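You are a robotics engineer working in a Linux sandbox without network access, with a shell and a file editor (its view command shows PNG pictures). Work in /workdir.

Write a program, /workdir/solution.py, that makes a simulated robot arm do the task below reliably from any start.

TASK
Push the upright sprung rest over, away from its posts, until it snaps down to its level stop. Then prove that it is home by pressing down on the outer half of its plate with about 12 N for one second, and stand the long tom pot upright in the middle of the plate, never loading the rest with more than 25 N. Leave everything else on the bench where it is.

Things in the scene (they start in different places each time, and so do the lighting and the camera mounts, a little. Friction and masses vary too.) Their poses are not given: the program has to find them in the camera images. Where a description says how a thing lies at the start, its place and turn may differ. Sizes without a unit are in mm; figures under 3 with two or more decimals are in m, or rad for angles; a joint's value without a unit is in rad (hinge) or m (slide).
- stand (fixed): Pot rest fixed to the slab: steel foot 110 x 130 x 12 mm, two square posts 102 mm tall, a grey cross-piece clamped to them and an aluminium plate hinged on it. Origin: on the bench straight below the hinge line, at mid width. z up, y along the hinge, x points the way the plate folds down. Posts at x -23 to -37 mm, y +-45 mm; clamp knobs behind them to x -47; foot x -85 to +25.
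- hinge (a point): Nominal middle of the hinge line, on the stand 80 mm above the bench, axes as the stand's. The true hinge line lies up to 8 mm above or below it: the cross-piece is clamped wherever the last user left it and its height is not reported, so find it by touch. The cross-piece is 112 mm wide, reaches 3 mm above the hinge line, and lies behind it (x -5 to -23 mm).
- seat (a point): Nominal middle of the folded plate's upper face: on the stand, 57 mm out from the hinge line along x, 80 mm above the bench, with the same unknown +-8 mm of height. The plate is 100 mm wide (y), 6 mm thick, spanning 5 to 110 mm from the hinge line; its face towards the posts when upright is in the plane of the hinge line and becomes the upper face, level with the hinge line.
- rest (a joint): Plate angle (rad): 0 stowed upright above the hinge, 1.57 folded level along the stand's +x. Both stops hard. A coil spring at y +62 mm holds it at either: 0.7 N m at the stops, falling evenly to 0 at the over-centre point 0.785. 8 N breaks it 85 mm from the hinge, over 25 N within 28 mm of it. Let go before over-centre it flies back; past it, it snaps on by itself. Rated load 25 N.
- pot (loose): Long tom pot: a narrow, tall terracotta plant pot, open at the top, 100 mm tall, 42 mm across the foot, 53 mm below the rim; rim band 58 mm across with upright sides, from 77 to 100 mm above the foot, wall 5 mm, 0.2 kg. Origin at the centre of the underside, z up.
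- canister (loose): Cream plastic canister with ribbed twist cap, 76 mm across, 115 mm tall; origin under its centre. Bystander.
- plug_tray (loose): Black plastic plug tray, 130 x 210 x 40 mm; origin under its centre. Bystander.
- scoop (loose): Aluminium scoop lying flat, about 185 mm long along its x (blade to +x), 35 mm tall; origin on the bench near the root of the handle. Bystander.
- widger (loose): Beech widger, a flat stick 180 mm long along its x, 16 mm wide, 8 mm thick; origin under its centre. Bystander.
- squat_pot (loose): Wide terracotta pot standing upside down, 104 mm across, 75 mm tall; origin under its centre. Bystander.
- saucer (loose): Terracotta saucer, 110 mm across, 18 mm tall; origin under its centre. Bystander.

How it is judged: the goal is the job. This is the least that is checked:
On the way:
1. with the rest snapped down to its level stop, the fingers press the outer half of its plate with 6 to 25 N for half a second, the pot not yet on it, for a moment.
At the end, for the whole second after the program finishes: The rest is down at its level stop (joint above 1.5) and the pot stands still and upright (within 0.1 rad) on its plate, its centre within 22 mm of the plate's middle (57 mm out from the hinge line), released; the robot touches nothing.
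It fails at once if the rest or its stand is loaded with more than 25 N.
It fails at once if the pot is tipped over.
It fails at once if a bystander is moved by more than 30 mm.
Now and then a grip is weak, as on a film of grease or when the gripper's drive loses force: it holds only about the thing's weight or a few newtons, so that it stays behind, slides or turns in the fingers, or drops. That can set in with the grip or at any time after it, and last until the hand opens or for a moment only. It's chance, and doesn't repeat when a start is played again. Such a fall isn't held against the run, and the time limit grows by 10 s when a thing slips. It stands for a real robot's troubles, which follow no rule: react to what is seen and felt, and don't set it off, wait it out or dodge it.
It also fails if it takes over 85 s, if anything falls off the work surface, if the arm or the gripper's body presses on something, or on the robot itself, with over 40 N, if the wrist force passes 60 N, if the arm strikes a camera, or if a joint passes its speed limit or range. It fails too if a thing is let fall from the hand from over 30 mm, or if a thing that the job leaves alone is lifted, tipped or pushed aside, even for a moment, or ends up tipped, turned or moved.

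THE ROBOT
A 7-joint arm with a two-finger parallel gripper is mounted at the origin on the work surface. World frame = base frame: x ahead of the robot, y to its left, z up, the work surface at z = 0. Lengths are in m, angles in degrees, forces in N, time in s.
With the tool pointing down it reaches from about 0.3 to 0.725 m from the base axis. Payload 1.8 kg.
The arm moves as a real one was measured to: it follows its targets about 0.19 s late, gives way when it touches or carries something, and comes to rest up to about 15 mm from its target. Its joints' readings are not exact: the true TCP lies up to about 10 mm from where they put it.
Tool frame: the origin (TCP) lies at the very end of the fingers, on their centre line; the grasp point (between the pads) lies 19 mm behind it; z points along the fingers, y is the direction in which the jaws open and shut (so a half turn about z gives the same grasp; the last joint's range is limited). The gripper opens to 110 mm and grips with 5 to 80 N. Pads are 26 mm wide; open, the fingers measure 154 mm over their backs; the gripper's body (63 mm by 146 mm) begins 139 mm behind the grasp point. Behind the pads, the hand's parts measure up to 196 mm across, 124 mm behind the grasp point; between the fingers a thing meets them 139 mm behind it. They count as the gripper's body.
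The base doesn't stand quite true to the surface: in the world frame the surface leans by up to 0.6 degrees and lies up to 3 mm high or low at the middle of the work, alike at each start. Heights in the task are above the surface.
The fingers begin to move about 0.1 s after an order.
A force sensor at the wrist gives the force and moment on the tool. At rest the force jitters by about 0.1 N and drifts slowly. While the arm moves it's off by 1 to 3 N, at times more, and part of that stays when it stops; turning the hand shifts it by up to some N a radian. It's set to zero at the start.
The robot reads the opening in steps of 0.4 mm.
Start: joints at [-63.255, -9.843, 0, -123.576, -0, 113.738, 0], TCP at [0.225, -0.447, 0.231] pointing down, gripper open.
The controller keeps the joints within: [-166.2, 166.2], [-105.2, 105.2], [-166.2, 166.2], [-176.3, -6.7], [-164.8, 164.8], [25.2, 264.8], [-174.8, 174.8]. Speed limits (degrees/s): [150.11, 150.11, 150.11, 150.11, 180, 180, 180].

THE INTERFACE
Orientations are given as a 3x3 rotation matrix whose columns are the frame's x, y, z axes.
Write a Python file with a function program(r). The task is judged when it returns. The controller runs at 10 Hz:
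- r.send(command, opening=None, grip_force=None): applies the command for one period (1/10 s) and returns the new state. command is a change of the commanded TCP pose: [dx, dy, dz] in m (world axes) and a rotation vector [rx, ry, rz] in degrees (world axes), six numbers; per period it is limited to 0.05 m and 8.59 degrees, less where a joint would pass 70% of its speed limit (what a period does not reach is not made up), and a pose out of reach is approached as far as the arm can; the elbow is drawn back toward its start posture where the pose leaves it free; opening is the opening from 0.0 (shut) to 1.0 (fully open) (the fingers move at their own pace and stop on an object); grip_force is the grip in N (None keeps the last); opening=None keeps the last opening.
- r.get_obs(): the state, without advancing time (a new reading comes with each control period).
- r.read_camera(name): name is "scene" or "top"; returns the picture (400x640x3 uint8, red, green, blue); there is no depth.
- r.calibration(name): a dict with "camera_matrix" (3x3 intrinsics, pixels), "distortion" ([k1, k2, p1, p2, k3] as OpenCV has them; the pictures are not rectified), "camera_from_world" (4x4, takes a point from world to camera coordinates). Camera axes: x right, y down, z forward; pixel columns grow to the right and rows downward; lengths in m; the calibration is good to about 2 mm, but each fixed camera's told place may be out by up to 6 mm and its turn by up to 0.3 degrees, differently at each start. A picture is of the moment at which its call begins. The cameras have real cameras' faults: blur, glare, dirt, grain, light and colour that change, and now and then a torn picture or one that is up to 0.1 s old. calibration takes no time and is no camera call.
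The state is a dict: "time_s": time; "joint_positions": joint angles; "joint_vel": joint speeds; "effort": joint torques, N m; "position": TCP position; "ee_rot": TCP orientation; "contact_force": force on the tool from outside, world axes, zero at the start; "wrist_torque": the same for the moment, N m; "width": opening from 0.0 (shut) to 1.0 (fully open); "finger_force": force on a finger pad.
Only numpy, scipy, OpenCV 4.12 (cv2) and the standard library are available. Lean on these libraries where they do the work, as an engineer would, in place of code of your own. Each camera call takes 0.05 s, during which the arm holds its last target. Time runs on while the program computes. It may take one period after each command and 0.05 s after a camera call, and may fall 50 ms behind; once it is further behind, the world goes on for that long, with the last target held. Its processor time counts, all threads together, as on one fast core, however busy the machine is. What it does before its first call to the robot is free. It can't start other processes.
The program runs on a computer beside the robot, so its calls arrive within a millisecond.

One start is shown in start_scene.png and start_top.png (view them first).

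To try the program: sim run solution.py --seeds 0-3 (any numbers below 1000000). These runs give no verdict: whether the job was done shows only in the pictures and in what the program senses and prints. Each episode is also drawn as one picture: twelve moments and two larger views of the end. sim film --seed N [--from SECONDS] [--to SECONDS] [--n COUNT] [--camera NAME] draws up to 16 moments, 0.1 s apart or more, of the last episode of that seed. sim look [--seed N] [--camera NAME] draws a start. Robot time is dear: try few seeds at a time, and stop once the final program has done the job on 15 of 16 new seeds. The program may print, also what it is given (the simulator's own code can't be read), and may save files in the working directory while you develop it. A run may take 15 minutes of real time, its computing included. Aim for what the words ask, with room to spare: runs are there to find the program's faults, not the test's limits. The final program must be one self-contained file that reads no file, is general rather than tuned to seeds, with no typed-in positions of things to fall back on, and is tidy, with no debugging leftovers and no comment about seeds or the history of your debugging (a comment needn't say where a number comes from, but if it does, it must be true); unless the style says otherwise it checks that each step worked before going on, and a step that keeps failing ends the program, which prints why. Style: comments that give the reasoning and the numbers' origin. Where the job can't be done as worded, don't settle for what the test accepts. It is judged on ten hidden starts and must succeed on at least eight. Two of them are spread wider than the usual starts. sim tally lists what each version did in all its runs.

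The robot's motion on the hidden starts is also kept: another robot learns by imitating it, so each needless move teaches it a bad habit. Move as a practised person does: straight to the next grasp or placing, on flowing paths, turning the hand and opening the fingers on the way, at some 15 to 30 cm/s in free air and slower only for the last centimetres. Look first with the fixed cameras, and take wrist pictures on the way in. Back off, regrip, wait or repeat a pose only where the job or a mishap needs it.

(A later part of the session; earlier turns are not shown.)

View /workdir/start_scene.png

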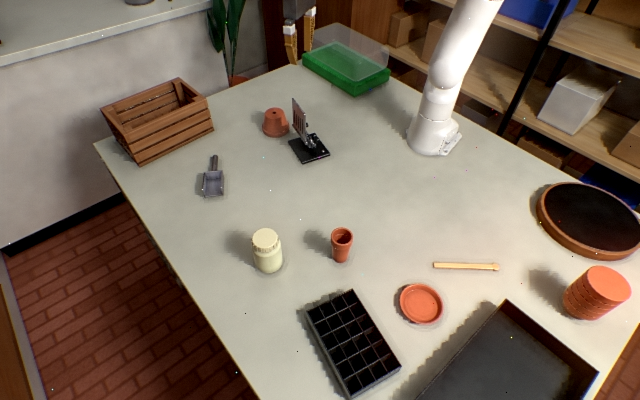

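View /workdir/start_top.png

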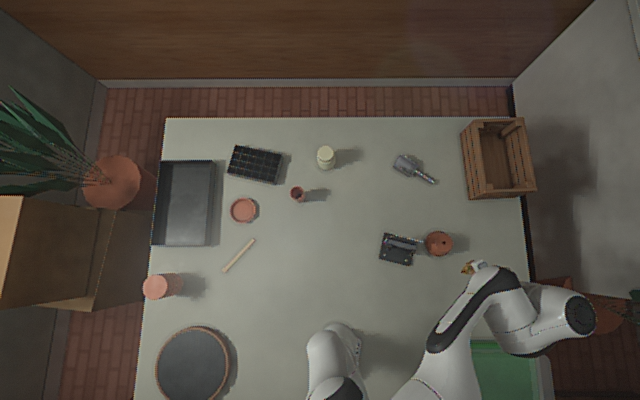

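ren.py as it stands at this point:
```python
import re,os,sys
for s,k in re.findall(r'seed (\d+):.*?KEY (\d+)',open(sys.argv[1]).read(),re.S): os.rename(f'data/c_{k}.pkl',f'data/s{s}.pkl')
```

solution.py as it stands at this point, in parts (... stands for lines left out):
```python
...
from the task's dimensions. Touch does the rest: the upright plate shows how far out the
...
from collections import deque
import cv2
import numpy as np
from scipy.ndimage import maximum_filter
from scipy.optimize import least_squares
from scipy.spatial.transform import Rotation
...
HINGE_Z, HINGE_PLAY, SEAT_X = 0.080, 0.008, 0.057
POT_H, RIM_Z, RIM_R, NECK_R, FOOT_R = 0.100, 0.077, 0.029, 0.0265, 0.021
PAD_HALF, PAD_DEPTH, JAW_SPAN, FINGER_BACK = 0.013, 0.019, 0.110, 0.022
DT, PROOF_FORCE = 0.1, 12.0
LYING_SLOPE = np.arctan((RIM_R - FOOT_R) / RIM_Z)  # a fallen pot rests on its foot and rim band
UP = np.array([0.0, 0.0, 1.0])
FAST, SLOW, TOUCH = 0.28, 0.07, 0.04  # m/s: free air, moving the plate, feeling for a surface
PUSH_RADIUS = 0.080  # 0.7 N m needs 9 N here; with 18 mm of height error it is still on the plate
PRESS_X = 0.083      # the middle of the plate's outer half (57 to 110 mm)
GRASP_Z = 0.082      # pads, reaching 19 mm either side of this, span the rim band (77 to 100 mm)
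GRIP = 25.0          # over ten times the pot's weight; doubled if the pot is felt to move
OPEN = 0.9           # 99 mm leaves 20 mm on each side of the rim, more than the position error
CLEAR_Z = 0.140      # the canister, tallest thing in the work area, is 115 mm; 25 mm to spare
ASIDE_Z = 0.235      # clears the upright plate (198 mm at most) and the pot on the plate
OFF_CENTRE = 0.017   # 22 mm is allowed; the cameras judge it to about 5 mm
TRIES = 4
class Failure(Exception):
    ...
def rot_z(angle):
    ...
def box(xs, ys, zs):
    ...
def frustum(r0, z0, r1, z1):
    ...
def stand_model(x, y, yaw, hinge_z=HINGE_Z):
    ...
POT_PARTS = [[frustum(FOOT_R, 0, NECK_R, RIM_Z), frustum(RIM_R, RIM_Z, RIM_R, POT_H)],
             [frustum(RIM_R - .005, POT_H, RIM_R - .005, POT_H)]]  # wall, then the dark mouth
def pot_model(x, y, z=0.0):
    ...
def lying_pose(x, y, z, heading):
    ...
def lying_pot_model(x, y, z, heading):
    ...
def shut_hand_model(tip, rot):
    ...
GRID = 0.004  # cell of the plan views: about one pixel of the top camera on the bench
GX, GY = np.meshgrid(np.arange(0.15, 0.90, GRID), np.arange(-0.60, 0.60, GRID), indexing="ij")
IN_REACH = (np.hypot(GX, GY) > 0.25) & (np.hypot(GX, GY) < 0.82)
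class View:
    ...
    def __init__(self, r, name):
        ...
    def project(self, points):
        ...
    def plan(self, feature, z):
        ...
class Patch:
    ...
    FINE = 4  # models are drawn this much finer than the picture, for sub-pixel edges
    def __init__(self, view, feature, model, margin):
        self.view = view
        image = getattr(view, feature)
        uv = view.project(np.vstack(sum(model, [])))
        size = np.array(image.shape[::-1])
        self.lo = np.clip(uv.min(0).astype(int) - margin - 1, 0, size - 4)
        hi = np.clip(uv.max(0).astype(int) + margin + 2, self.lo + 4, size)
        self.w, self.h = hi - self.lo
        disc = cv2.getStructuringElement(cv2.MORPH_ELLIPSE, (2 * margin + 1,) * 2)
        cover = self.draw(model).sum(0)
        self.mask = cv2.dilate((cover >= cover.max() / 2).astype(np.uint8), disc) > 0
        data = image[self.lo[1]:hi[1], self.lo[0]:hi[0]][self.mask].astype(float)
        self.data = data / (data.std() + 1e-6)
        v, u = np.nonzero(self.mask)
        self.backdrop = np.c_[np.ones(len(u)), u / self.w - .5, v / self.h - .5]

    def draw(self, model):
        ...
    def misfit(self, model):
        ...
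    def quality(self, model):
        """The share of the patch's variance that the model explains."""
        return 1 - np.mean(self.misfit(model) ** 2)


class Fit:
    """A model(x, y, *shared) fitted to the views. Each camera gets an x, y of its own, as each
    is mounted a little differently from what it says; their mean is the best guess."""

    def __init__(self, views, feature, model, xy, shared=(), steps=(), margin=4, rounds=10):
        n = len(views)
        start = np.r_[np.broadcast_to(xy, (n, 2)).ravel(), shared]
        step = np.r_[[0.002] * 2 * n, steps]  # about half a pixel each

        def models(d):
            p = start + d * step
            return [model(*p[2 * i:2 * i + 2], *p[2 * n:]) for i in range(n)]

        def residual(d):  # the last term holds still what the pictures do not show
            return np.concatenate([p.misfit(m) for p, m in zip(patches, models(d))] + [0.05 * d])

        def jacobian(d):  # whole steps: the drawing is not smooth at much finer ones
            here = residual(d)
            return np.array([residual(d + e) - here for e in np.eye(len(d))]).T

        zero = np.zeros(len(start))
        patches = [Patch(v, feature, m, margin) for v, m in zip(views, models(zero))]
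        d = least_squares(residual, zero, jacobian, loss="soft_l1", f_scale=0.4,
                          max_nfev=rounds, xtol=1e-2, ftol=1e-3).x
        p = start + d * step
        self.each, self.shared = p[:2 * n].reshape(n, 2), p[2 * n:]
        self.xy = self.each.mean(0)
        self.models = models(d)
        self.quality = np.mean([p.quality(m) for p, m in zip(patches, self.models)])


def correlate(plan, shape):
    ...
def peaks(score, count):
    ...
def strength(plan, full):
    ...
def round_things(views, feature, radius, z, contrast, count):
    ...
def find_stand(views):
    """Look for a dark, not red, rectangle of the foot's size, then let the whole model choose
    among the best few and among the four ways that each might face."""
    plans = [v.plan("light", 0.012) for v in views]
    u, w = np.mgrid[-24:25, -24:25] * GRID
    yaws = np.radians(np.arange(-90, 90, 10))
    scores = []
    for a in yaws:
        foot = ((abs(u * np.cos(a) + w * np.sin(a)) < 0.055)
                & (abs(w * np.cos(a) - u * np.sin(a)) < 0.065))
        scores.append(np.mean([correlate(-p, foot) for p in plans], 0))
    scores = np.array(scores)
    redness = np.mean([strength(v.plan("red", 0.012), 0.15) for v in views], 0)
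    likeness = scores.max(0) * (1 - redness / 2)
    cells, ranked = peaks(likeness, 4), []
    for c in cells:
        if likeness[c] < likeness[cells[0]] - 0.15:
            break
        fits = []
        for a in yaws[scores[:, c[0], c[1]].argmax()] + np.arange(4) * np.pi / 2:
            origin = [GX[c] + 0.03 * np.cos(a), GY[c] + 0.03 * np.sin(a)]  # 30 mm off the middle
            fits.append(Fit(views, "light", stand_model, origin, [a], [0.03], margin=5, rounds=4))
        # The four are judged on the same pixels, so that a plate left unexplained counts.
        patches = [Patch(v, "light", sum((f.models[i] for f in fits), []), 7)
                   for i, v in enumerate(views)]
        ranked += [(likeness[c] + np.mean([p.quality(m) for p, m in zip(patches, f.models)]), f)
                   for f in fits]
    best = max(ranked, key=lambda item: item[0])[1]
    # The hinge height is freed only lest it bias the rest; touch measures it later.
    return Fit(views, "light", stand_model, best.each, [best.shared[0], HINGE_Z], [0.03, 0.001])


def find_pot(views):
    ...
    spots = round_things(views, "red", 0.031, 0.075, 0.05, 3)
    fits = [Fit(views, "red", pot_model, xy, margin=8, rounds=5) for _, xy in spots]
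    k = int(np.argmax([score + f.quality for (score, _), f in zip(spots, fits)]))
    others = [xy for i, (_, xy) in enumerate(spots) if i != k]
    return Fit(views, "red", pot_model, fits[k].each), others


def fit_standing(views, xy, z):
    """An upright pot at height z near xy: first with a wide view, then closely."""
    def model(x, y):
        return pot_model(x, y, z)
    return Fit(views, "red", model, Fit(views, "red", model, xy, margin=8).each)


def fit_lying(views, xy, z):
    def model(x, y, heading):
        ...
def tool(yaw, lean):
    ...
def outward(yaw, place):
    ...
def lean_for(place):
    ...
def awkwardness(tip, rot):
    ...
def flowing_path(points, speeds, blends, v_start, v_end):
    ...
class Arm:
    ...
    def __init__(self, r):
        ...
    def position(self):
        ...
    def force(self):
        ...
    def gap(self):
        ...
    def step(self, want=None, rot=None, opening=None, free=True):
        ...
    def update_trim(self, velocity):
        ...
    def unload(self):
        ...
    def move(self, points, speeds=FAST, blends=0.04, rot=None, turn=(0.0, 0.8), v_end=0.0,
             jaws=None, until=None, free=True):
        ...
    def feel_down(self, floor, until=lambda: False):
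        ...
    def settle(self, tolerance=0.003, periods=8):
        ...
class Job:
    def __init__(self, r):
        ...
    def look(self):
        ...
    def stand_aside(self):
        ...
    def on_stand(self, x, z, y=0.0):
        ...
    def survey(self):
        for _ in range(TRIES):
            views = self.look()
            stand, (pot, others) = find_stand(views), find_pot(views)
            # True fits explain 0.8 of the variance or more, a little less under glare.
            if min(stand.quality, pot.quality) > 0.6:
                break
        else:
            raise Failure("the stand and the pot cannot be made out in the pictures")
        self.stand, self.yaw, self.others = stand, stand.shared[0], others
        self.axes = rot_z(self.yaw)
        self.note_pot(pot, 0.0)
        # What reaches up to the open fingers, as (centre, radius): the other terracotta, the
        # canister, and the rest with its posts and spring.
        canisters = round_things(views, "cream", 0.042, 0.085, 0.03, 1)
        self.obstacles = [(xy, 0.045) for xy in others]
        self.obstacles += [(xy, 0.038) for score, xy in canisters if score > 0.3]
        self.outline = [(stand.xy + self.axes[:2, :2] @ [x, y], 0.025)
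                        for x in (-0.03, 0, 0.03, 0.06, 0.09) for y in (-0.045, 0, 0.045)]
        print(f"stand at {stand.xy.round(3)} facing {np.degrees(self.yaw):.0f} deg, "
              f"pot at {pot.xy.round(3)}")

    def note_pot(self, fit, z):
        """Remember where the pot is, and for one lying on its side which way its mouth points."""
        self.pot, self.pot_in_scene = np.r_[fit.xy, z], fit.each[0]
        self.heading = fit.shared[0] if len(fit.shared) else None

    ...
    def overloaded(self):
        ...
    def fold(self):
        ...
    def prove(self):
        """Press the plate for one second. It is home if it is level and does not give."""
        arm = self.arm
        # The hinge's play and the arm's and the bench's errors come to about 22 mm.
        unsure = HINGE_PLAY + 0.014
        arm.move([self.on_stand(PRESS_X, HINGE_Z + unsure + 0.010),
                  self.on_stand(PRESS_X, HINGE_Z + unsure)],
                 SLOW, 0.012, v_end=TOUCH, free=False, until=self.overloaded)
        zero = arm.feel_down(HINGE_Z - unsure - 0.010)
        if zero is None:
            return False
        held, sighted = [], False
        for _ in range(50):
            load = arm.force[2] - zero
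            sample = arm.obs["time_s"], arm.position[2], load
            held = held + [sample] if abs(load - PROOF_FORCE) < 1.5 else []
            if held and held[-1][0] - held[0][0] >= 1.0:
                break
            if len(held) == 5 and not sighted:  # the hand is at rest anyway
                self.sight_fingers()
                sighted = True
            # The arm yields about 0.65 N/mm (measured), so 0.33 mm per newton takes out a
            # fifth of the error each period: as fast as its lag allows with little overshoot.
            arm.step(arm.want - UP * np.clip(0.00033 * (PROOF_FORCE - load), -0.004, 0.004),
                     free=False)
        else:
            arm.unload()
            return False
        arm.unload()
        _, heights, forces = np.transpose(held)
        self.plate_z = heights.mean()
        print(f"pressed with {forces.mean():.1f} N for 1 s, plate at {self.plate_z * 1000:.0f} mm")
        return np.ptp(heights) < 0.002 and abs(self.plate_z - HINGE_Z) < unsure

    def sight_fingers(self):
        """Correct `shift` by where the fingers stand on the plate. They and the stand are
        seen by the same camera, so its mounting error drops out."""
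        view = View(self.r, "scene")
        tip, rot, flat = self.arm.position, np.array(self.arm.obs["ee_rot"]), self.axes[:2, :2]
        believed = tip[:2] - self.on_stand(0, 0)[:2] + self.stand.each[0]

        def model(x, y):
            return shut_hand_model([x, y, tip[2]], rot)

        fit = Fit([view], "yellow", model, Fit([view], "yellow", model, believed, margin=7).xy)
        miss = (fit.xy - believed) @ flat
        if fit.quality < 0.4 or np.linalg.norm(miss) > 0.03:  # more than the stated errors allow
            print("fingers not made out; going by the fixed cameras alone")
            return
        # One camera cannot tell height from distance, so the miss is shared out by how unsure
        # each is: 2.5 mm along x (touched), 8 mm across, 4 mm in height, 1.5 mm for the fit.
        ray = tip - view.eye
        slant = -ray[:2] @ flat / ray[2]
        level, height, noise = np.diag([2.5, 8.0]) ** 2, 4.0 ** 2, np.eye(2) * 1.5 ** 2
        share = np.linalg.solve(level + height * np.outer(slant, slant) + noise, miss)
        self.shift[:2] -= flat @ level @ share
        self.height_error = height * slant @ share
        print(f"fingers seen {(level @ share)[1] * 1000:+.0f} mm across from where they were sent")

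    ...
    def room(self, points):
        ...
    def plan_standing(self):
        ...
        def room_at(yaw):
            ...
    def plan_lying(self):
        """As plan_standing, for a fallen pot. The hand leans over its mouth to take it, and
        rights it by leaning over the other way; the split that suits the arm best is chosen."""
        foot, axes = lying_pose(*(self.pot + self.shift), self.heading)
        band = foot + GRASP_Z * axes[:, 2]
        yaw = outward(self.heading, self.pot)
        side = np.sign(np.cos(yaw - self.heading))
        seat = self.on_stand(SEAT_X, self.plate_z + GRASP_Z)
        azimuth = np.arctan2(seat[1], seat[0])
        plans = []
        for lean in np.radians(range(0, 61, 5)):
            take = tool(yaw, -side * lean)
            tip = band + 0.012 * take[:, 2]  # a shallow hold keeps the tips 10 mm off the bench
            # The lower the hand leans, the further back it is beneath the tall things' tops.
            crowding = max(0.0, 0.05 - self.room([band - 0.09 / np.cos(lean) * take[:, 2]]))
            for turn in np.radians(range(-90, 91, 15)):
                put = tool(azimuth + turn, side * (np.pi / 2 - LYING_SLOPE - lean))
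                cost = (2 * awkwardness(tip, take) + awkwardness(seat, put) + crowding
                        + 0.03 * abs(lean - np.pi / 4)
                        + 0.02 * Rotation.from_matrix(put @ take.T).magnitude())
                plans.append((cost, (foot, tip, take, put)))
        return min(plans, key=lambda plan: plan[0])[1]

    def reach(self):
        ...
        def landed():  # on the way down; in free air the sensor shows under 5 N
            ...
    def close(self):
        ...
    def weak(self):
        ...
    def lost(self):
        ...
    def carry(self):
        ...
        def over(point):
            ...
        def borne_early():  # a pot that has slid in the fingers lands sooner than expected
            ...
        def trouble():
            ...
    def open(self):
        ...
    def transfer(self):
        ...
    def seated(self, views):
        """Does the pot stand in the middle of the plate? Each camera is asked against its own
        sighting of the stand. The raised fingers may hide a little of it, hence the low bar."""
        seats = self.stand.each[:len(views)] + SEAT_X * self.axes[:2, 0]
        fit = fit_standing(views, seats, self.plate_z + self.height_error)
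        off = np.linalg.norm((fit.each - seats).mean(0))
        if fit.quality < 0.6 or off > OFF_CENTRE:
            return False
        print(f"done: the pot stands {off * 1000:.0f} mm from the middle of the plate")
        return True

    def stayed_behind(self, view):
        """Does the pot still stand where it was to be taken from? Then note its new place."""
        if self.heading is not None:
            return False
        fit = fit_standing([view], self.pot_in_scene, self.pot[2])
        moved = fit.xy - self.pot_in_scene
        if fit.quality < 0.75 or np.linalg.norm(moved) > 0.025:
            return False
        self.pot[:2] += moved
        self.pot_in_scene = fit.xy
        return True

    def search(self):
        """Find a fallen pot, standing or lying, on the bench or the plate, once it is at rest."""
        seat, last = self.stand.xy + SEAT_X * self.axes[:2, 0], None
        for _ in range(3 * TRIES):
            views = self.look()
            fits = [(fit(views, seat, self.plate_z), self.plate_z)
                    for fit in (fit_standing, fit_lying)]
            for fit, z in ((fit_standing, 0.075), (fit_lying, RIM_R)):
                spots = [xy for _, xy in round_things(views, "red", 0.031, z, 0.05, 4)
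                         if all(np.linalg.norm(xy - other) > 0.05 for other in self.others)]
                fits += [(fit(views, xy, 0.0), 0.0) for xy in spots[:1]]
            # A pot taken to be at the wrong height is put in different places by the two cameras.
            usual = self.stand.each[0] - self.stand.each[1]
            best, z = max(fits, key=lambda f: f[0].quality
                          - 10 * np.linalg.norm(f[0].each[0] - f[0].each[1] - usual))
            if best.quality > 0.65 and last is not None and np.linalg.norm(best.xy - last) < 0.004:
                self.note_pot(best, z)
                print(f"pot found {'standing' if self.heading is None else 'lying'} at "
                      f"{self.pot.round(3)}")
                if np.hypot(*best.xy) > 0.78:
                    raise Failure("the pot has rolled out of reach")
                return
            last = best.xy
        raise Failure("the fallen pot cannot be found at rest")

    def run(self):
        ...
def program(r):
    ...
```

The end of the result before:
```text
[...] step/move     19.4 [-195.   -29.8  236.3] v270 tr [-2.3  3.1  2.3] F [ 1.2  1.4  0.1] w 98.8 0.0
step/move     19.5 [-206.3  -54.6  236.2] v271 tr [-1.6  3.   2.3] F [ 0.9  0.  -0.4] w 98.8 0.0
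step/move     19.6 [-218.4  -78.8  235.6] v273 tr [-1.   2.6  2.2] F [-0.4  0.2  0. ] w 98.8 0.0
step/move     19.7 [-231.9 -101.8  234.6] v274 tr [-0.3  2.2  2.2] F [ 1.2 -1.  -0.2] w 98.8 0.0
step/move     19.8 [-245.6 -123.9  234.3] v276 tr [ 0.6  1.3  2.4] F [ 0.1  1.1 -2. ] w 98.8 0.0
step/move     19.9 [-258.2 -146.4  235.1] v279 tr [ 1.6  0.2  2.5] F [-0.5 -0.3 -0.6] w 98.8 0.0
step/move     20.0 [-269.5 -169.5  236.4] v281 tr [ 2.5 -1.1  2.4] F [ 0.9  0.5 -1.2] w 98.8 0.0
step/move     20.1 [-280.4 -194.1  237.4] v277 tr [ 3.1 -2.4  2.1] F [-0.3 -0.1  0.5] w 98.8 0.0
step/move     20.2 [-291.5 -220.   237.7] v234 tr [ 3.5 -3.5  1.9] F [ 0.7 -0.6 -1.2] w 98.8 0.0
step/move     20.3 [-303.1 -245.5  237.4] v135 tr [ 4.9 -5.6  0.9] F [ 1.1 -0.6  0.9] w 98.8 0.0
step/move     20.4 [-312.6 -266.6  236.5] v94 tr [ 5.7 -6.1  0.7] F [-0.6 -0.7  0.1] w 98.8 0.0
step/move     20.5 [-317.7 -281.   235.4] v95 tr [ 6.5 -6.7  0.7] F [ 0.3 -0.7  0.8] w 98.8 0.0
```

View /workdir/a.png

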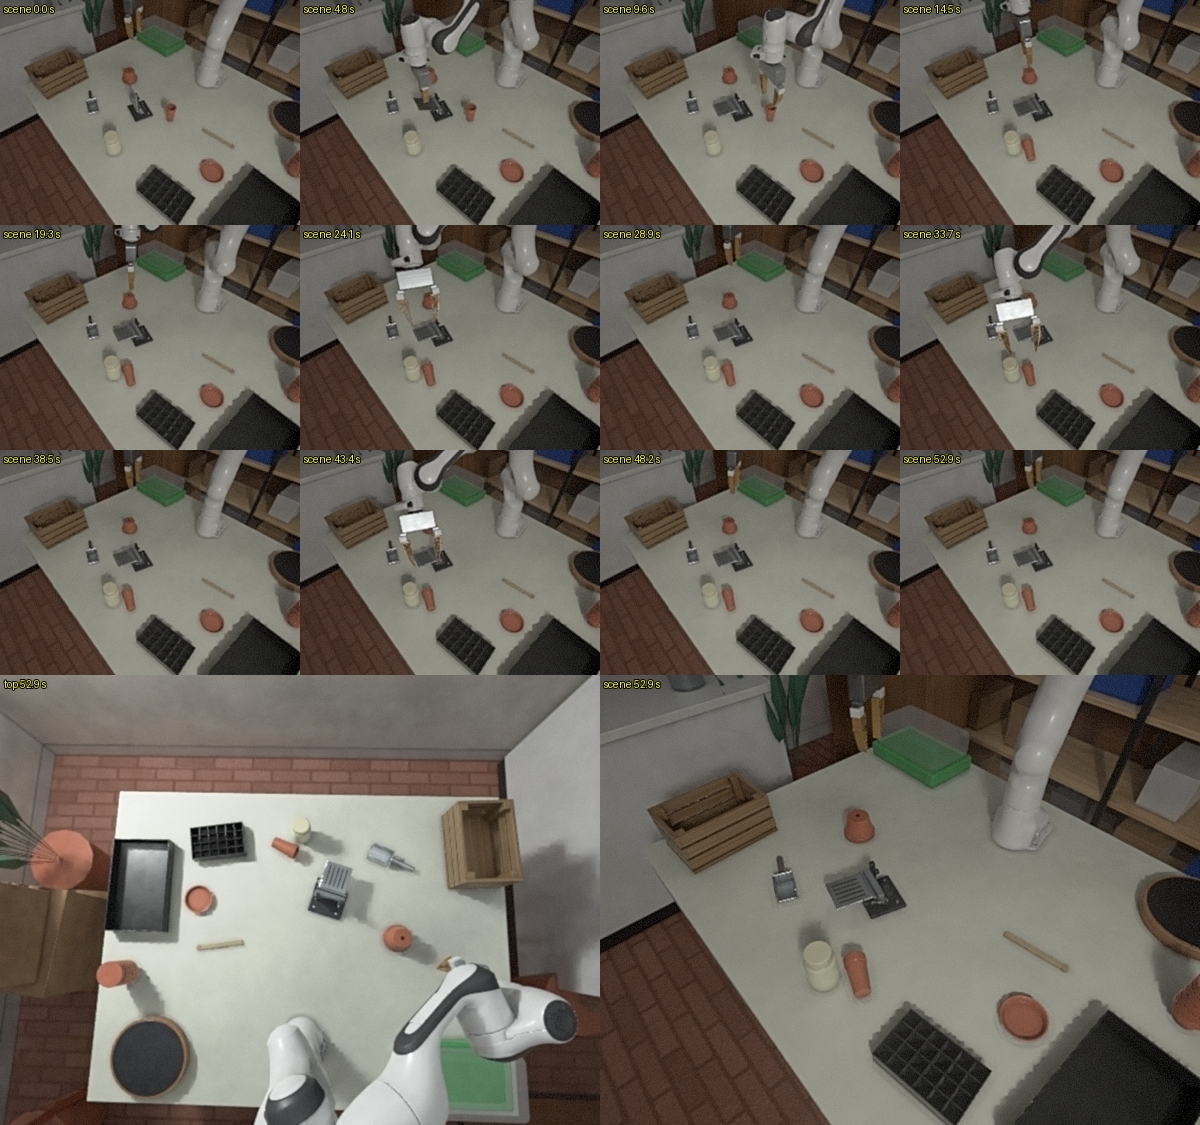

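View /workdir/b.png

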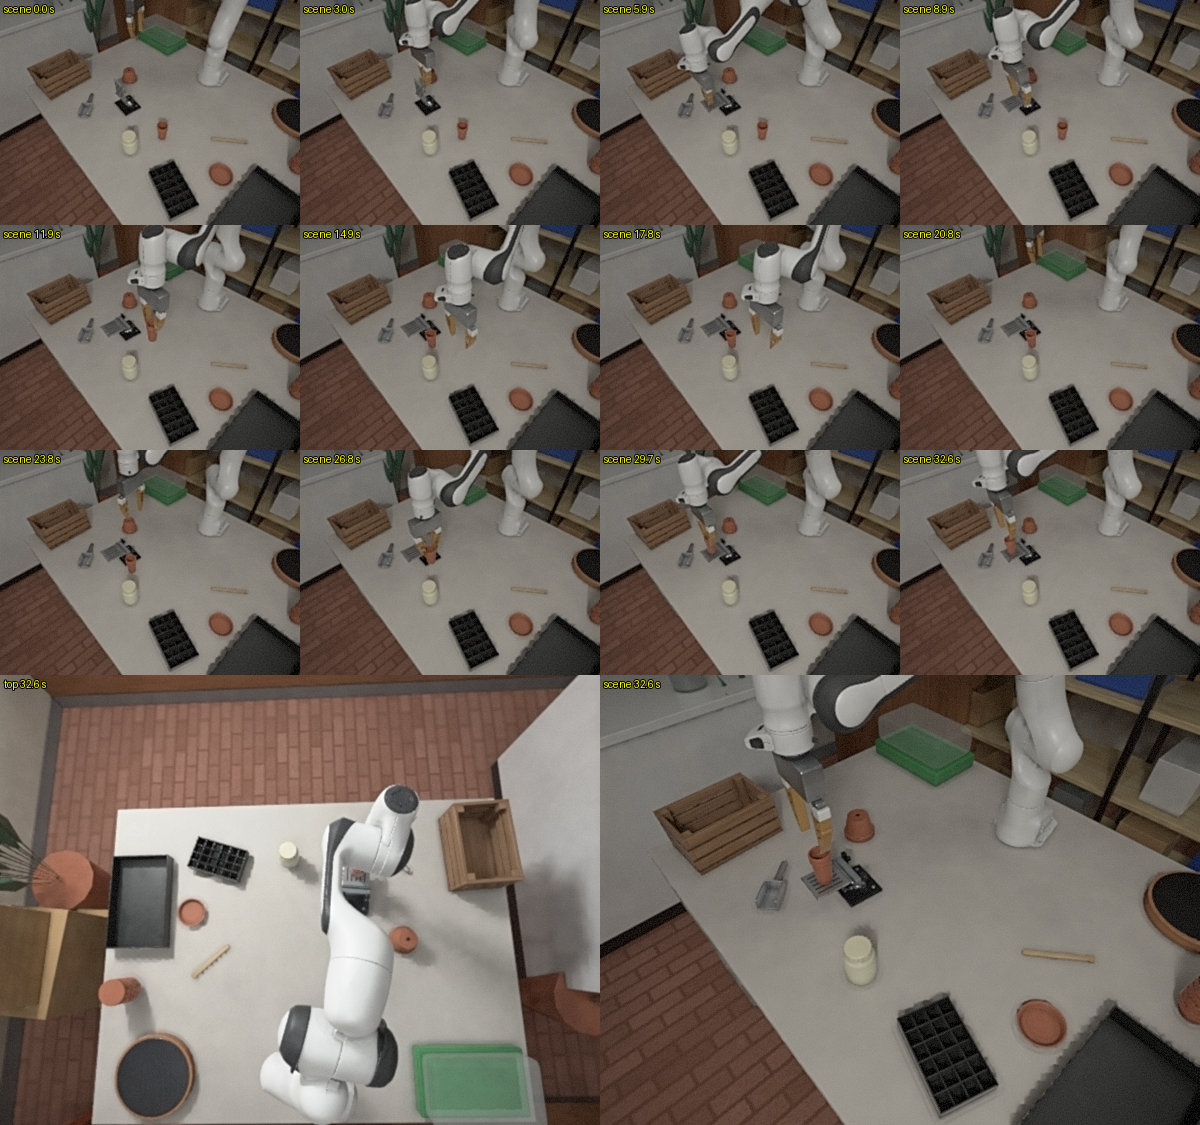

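```bash
cd /workdir; python3 - <<'E'
s=open('solution.py').read()
def rep(a,b):
    global s
    assert s.count(a)==1,a
    s=s.replace(a,b)
rep('''        self.data = data / (data.std() + 1e-6)
''','''        self.spread = data.std() + 1e-6
        self.data = data / self.spread
''')
rep('''        return 1 - np.mean(self.misfit(model) ** 2)
''','''        return 1 - np.mean(self.misfit(model) ** 2)

    def contrast(self, model):
        """By how much the feature is stronger on the model than around it."""
        on = self.draw(model).sum(0)[self.mask]
        return self.spread * (np.average(self.data, weights=on + 1e-9)
                              - np.average(self.data, weights=1 - on + 1e-9))
''')
rep('''        self.quality = np.mean([p.quality(m) for p, m in zip(patches, self.models)])
''','''        self.qualities = np.array([p.quality(m) for p, m in zip(patches, self.models)])
        self.quality = self.qualities.mean()
        self.contrast = max(p.contrast(m) for p, m in zip(patches, self.models))
''')
rep('''def fit_standing(''','''def is_pot(fit, quality):
    """A shadow can fit the outline well, but is not redder than the bench as terracotta is
    (by 0.1 to 0.3 in the recorded pictures)."""
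    return fit.quality > quality and fit.contrast > 0.05


def fit_standing(''')
rep("if min(stand.quality, pot.quality) > 0.6:","if stand.quality > 0.6 and is_pot(pot, 0.6):")
rep("if fit.quality < 0.6 or off > OFF_CENTRE","if not is_pot(fit, 0.6) or off > OFF_CENTRE")
rep("if fit.quality < 0.75 or np","if not is_pot(fit, 0.75) or np")
rep('''key=lambda f: f[0].quality
''','''key=lambda f: is_pot(f[0], 0.65) + f[0].quality
''')
rep("if best.quality > 0.65 and last","if is_pot(best, 0.65) and last")
rep("if fit.quality < 0.4 or np.linalg.norm(miss) > 0.03:  # more than the stated errors allow","# A miss of 30 mm is more than the stated errors allow.\n        if fit.quality < 0.4 or fit.contrast < 0.03 or np.linalg.norm(miss) > 0.03:")
rep('''        self.pot, self.pot_in_scene = np.r_[fit.xy, z], fit.each[0]
''','''        # With their mounting errors, known from the stand, taken out, the cameras should agree;
        # the one with the cleaner fit (less glare, nothing in the way) counts for more.
        xy = np.average(fit.each - (self.stand.each - self.stand.xy), 0,
                        weights=(1.05 - fit.qualities) ** -2)
        self.pot, self.pot_in_scene = np.r_[xy, z], fit.each[0]
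''')
rep('''        ranked += [(likeness[c] + np.mean([p.quality(m) for p, m in zip(patches, f.models)]), f)
                   for f in fits]
''','''        for f in fits:
            quality = np.mean([p.quality(m) for p, m in zip(patches, f.models)])
            away = np.cos(f.shared[0]) > 0  # only breaks a tie: rests are worked from behind
            ranked.append((likeness[c] + quality + 0.02 * away, f))
''')
rep('''        self.plate_z = heights.mean()
''','''        self.plate_z = heights.mean() - PAD_HALF * abs(arm.rot[2, 0])  # leaning, a corner presses
''')
rep('''        yaw = outward(self.heading, self.pot)
''','''        across = axes[:, 1] * OPEN * JAW_SPAN / 2
        if self.room([band + across, band - across]) < -0.01:
            raise Failure("the fallen pot lies too close to another thing to get a finger between")
        yaw = outward(self.heading, self.pot)
''')
open('solution.py','w').write(s)
E
cat > tv2.py <<'E'
import pickle,time,io,contextlib
from solution import *
np.set_printoptions(precision=2,suppress=True,linewidth=200,sign=' ')
class F:
    def __init__(s,d): s.d=d; s.k=0
    def get_obs(s): return s.d['obs']
    def calibration(s,n): return s.d[n+'_cal']
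    def read_camera(s,n): s.k+=1; return s.d[n][s.k%4]
for s in range(48):
    j=Job(F(pickle.load(open(f'data/s{s}.pkl','rb')))); t=time.process_time()
    with contextlib.redirect_stdout(io.StringIO()): j.survey()
    t=time.process_time()-t; V=j.look(); p,_=find_pot(V); j.plate_z=.08
    _,_,take,put=j.plan_standing()
    e=fit_standing(V[:1],j.stand.each[0]+SEAT_X*j.axes[:2,0],.08)
    print(s,j.stand.xy,round(np.degrees(j.yaw)),'q%.2f'%j.stand.quality,j.pot[:2],'d',(j.pot[:2]-p.xy)*1e3,p.qualities,'c%.2f'%p.contrast,'turn %.0f'%np.degrees(Rotation.from_matrix(take@put.T).magnitude()),'empty',is_pot(e,.6),'%.2f %.2f t%.2f'%(e.quality,e.contrast,t))
E
OMP_NUM_THREADS=1 python3 tv2.py
```

```text
0 [ 0.55  0.09] -18 q0.81 [ 0.51 -0.08] d [ 0.05 -0.  ] [ 0.93  0.92] c0.21 turn 0 empty False 0.27 -0.01 t0.37
1 [ 0.58 -0.16] 19 q0.91 [ 0.6   0.24] d [-0.1   0.18] [ 0.96  0.93] c0.19 turn 0 empty False 0.48 -0.01 t0.57
2 [ 0.5   0.18] -16 q0.85 [ 0.62 -0.09] d [-0.02 -0.37] [ 0.88  0.94] c0.22 turn 0 empty False 0.41 0.06 t0.90
3 [ 0.56 -0.18] 4 q0.89 [ 0.56  0.16] d [-0.19 -0.04] [ 0.9   0.94] c0.21 turn 0 empty False 0.16 -0.00 t0.51
4 [ 0.54  0.12] -16 q0.86 [ 0.57 -0.1 ] d [-0.69  0.59] [ 0.91  0.97] c0.21 turn 0 empty False 0.25 0.00 t0.52
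5 [ 0.41 -0.21] -8 q0.93 [ 0.59  0.18] d [-0.01  0.18] [ 0.91  0.9 ] c0.24 turn 0 empty False 0.43 0.12 t0.34
6 [ 0.61  0.21] -4 q0.82 [ 0.52 -0.05] d [ 0.08 -0.07] [ 0.92  0.95] c0.24 turn 0 empty False 0.12 0.00 t0.74
7 [ 0.58 -0.07] -11 q0.89 [ 0.47  0.3 ] d [-0.32 -0.1 ] [ 0.94  0.96] c0.23 turn 20 empty False 0.48 0.00 t0.36
8 [ 0.47  0.22] 12 q0.87 [ 0.6  -0.05] d [-0.06  0.21] [ 0.88  0.94] c0.23 turn 0 empty False 0.42 0.01 t0.95
9 [ 0.44  0.01] 11 q0.87 [ 0.52  0.16] d [-0.15 -0.31] [ 0.93  0.89] c0.23 turn 30 empty False 0.44 -0.00 t0.35
10 [ 0.55  0.1 ] -13 q0.85 [ 0.58 -0.24] d [ 0.02  0.06] [ 0.94  0.95] c0.22 turn 0 empty False 0.27 0.00 t0.34
11 [ 0.6   0.14] -18 q0.74 [ 0.47 -0.  ] d [-0.54 -0.94] [ 0.92  0.74] c0.22 turn 0 empty False 0.25 -0.00 t0.75
12 [ 0.6  -0.13] -13 q0.89 [ 0.45  0.14] d [ 0.16  0.08] [ 0.93  0.91] c0.14 turn 0 empty False 0.38 0.01 t0.38
13 [ 0.47 -0.18] -9 q0.92 [ 0.59  0.19] d [-0.23 -0.55] [ 0.93  0.72] c0.20 turn 0 empty False 0.07 -0.01 t0.33
14 [ 0.45 -0.07] 15 q0.90 [ 0.6   0.07] d [ 0.68 -0.38] [ 0.95  0.84] c0.24 turn 0 empty False 0.25 0.00 t0.72
15 [ 0.43  0.23] -18 q0.90 [ 0.51 -0.22] d [-0.02  0.02] [ 0.98  0.98] c0.23 turn 0 empty False 0.28 -0.01 t0.34
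16 [ 0.57 -0.18] -6 q0.92 [ 0.55  0.12] d [-0.09 -0.18] [ 0.96  0.94] c0.18 turn 0 empty False 0.50 0.00 t0.72
17 [ 0.64 -0.  ] -4 q0.85 [ 0.53 -0.15] d [-0.18  0.28] [ 0.93  0.96] c0.22 turn 0 empty False 0.50 0.01 t0.89
18 [ 0.53 -0.09] -17 q0.90 [ 0.42  0.07] d [-0.26  0.  ] [ 0.93  0.95] c0.24 turn 0 empty False 0.14 -0.00 t0.39
19 [ 0.51 -0.12] -17 q0.87 [ 0.42  0.29] d [-0.19 -0.15] [ 0.89  0.91] c0.24 turn 0 empty False 0.41 -0.02 t0.33
20 [ 0.41 -0.23] 1 q0.86 [ 0.5   0.08] d [ 0.07 -0.09] [ 0.92  0.91] c0.23 turn 0 empty False 0.53 -0.00 t0.51
21 [ 0.52  0.25] -16 q0.83 [ 0.47 -0.21] d [ 0.16  0.13] [ 0.84  0.97] c0.19 turn 0 empty False 0.39 -0.01 t0.41
22 [ 0.62 -0.11] 7 q0.81 [ 0.54  0.  ] d [ 0.02  0.09] [ 0.91  0.9 ] c0.25 turn 30 empty False 0.53 0.01 t0.59
23 [ 0.64  0.17] -15 q0.79 [ 0.51 -0.06] d [-0.13  0.08] [ 0.93  0.95] c0.25 turn 0 empty False 0.57 -0.00 t0.95
24 [ 0.45 -0.07] 1 q0.86 [ 0.57  0.07] d [-0.53 -0.08] [ 0.91  0.94] c0.23 turn 20 empty False 0.03 -0.00 t0.35
25 [ 0.54  0.11] -6 q0.91 [ 0.57 -0.31] d [-0.94 -0.58] [ 0.97  0.95] c0.19 turn 0 empty False 0.50 -0.01 t0.43
26 [ 0.58  0.08] 9 q0.91 [ 0.49 -0.24] d [ 0.38  2.65] [ 0.69  0.96] c0.15 turn 0 empty False 0.49 -0.02 t0.64
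27 [ 0.59 -0.19] -6 q0.87 [ 0.55  0.02] d [-0.41  0.07] [ 0.9   0.92] c0.18 turn 0 empty False 0.39 -0.00 t0.34
28 [ 0.58  0.23] -17 q0.83 [ 0.52 -0.26] d [ 0.95  0.59] [ 0.73  0.96] c0.16 turn 0 empty False 0.41 0.00 t0.92
29 [ 0.57  0.17] -9 q0.87 [ 0.52 -0.28] d [ 0.5   1.28] [ 0.86  0.94] c0.18 turn 0 empty False 0.73 0.00 t0.53
30 [ 0.52  0.19] 4 q0.89 [ 0.46 -0.03] d [-0.02  0.06] [ 0.95  0.95] c0.22 turn 0 empty False 0.35 -0.00 t0.57
31 [ 0.42 -0.11] -2 q0.86 [ 0.49  0.07] d [ 0.67  0.06] [ 0.92  0.82] c0.22 turn 0 empty False 0.30 0.00 t0.48
32 [ 0.44  0.01] -7 q0.82 [ 0.56  0.22] d [ 0.13 -0.49] [ 0.88  0.8 ] c0.25 turn 0 empty False 0.34 -0.00 t0.36
33 [ 0.64 -0.16] -10 q0.87 [ 0.56  0.23] d [-0.21  0.06] [ 0.93  0.95] c0.20 turn 0 empty False 0.37 0.00 t0.52
34 [ 0.44  0.32] 7 q0.88 [ 0.57 -0.2 ] d [-0.66  0.8 ] [ 0.91  0.96] c0.23 turn 0 empty False 0.46 0.03 t0.80
35 [ 0.39 -0.19] 18 q0.88 [ 0.43  0.17] d [ 0.83  0.01] [ 0.96  0.9 ] c0.19 turn 0 empty False 0.71 -0.06 t0.33
36 [ 0.42  0.16] -3 q0.83 [ 0.51 -0.22] d [ 0.03  0.05] [ 0.93  0.93] c0.21 turn 0 empty False 0.44 -0.01 t0.73
37 [ 0.57 -0.22] 9 q0.86 [ 0.42  0.26] d [-0.52 -0.25] [ 0.92  0.94] c0.29 turn 0 empty False 0.34 0.00 t0.35
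38 [ 0.61  0.06] 5 q0.89 [ 0.56 -0.25] d [-0.41 -1.61] [ 0.98  0.92] c0.17 turn 0 empty False 0.67 -0.00 t0.36
39 [ 0.42 -0.06] -8 q0.87 [ 0.62  0.2 ] d [ 0.16 -0.68] [ 0.93  0.69] c0.25 turn 0 empty False 0.30 0.00 t0.31
40 [ 0.45 -0.14] -17 q0.88 [ 0.45  0.21] d [-0.58  1.01] [ 0.94  0.83] c0.11 turn 0 empty False 0.16 -0.02 t0.69
41 [ 0.46  0.28] 14 q0.84 [ 0.48 -0.09] d [-0.39 -0.43] [ 0.94  0.89] c0.23 turn 0 empty False 0.40 -0.01 t0.57
42 [ 0.59  0.1 ] 8 q0.91 [ 0.52 -0.11] d [-0.03  0.01] [ 0.94  0.94] c0.23 turn 0 empty False 0.56 -0.01 t0.57
43 [ 0.55 -0.  ] 13 q0.90 [ 0.42 -0.17] d [-0.    0.08] [ 0.96  0.97] c0.21 turn 0 empty False 0.01 -0.00 t0.37
44 [ 0.58  0.05] 19 q0.91 [ 0.59 -0.15] d [ 0.01 -0.29] [ 0.97  0.93] c0.17 turn 0 empty False 0.46 0.02 t0.92
45 [ 0.49  0.2 ] 14 q0.87 [ 0.45 -0.21] d [-0.11  0.01] [ 0.93  0.95] c0.21 turn 0 empty False 0.04 0.00 t0.56
46 [ 0.54  0.01] 5 q0.87 [ 0.57 -0.22] d [-0.46 -0.28] [ 0.86  0.95] c0.21 turn 0 empty False 0.57 0.01 t0.41
47 [ 0.43  0.22] -14 q0.88 [ 0.65 -0.07] d [ 0.73 -0.81] [ 0.89  0.97] c0.23 turn 0 empty False 0.22 0.00 t0.61
```

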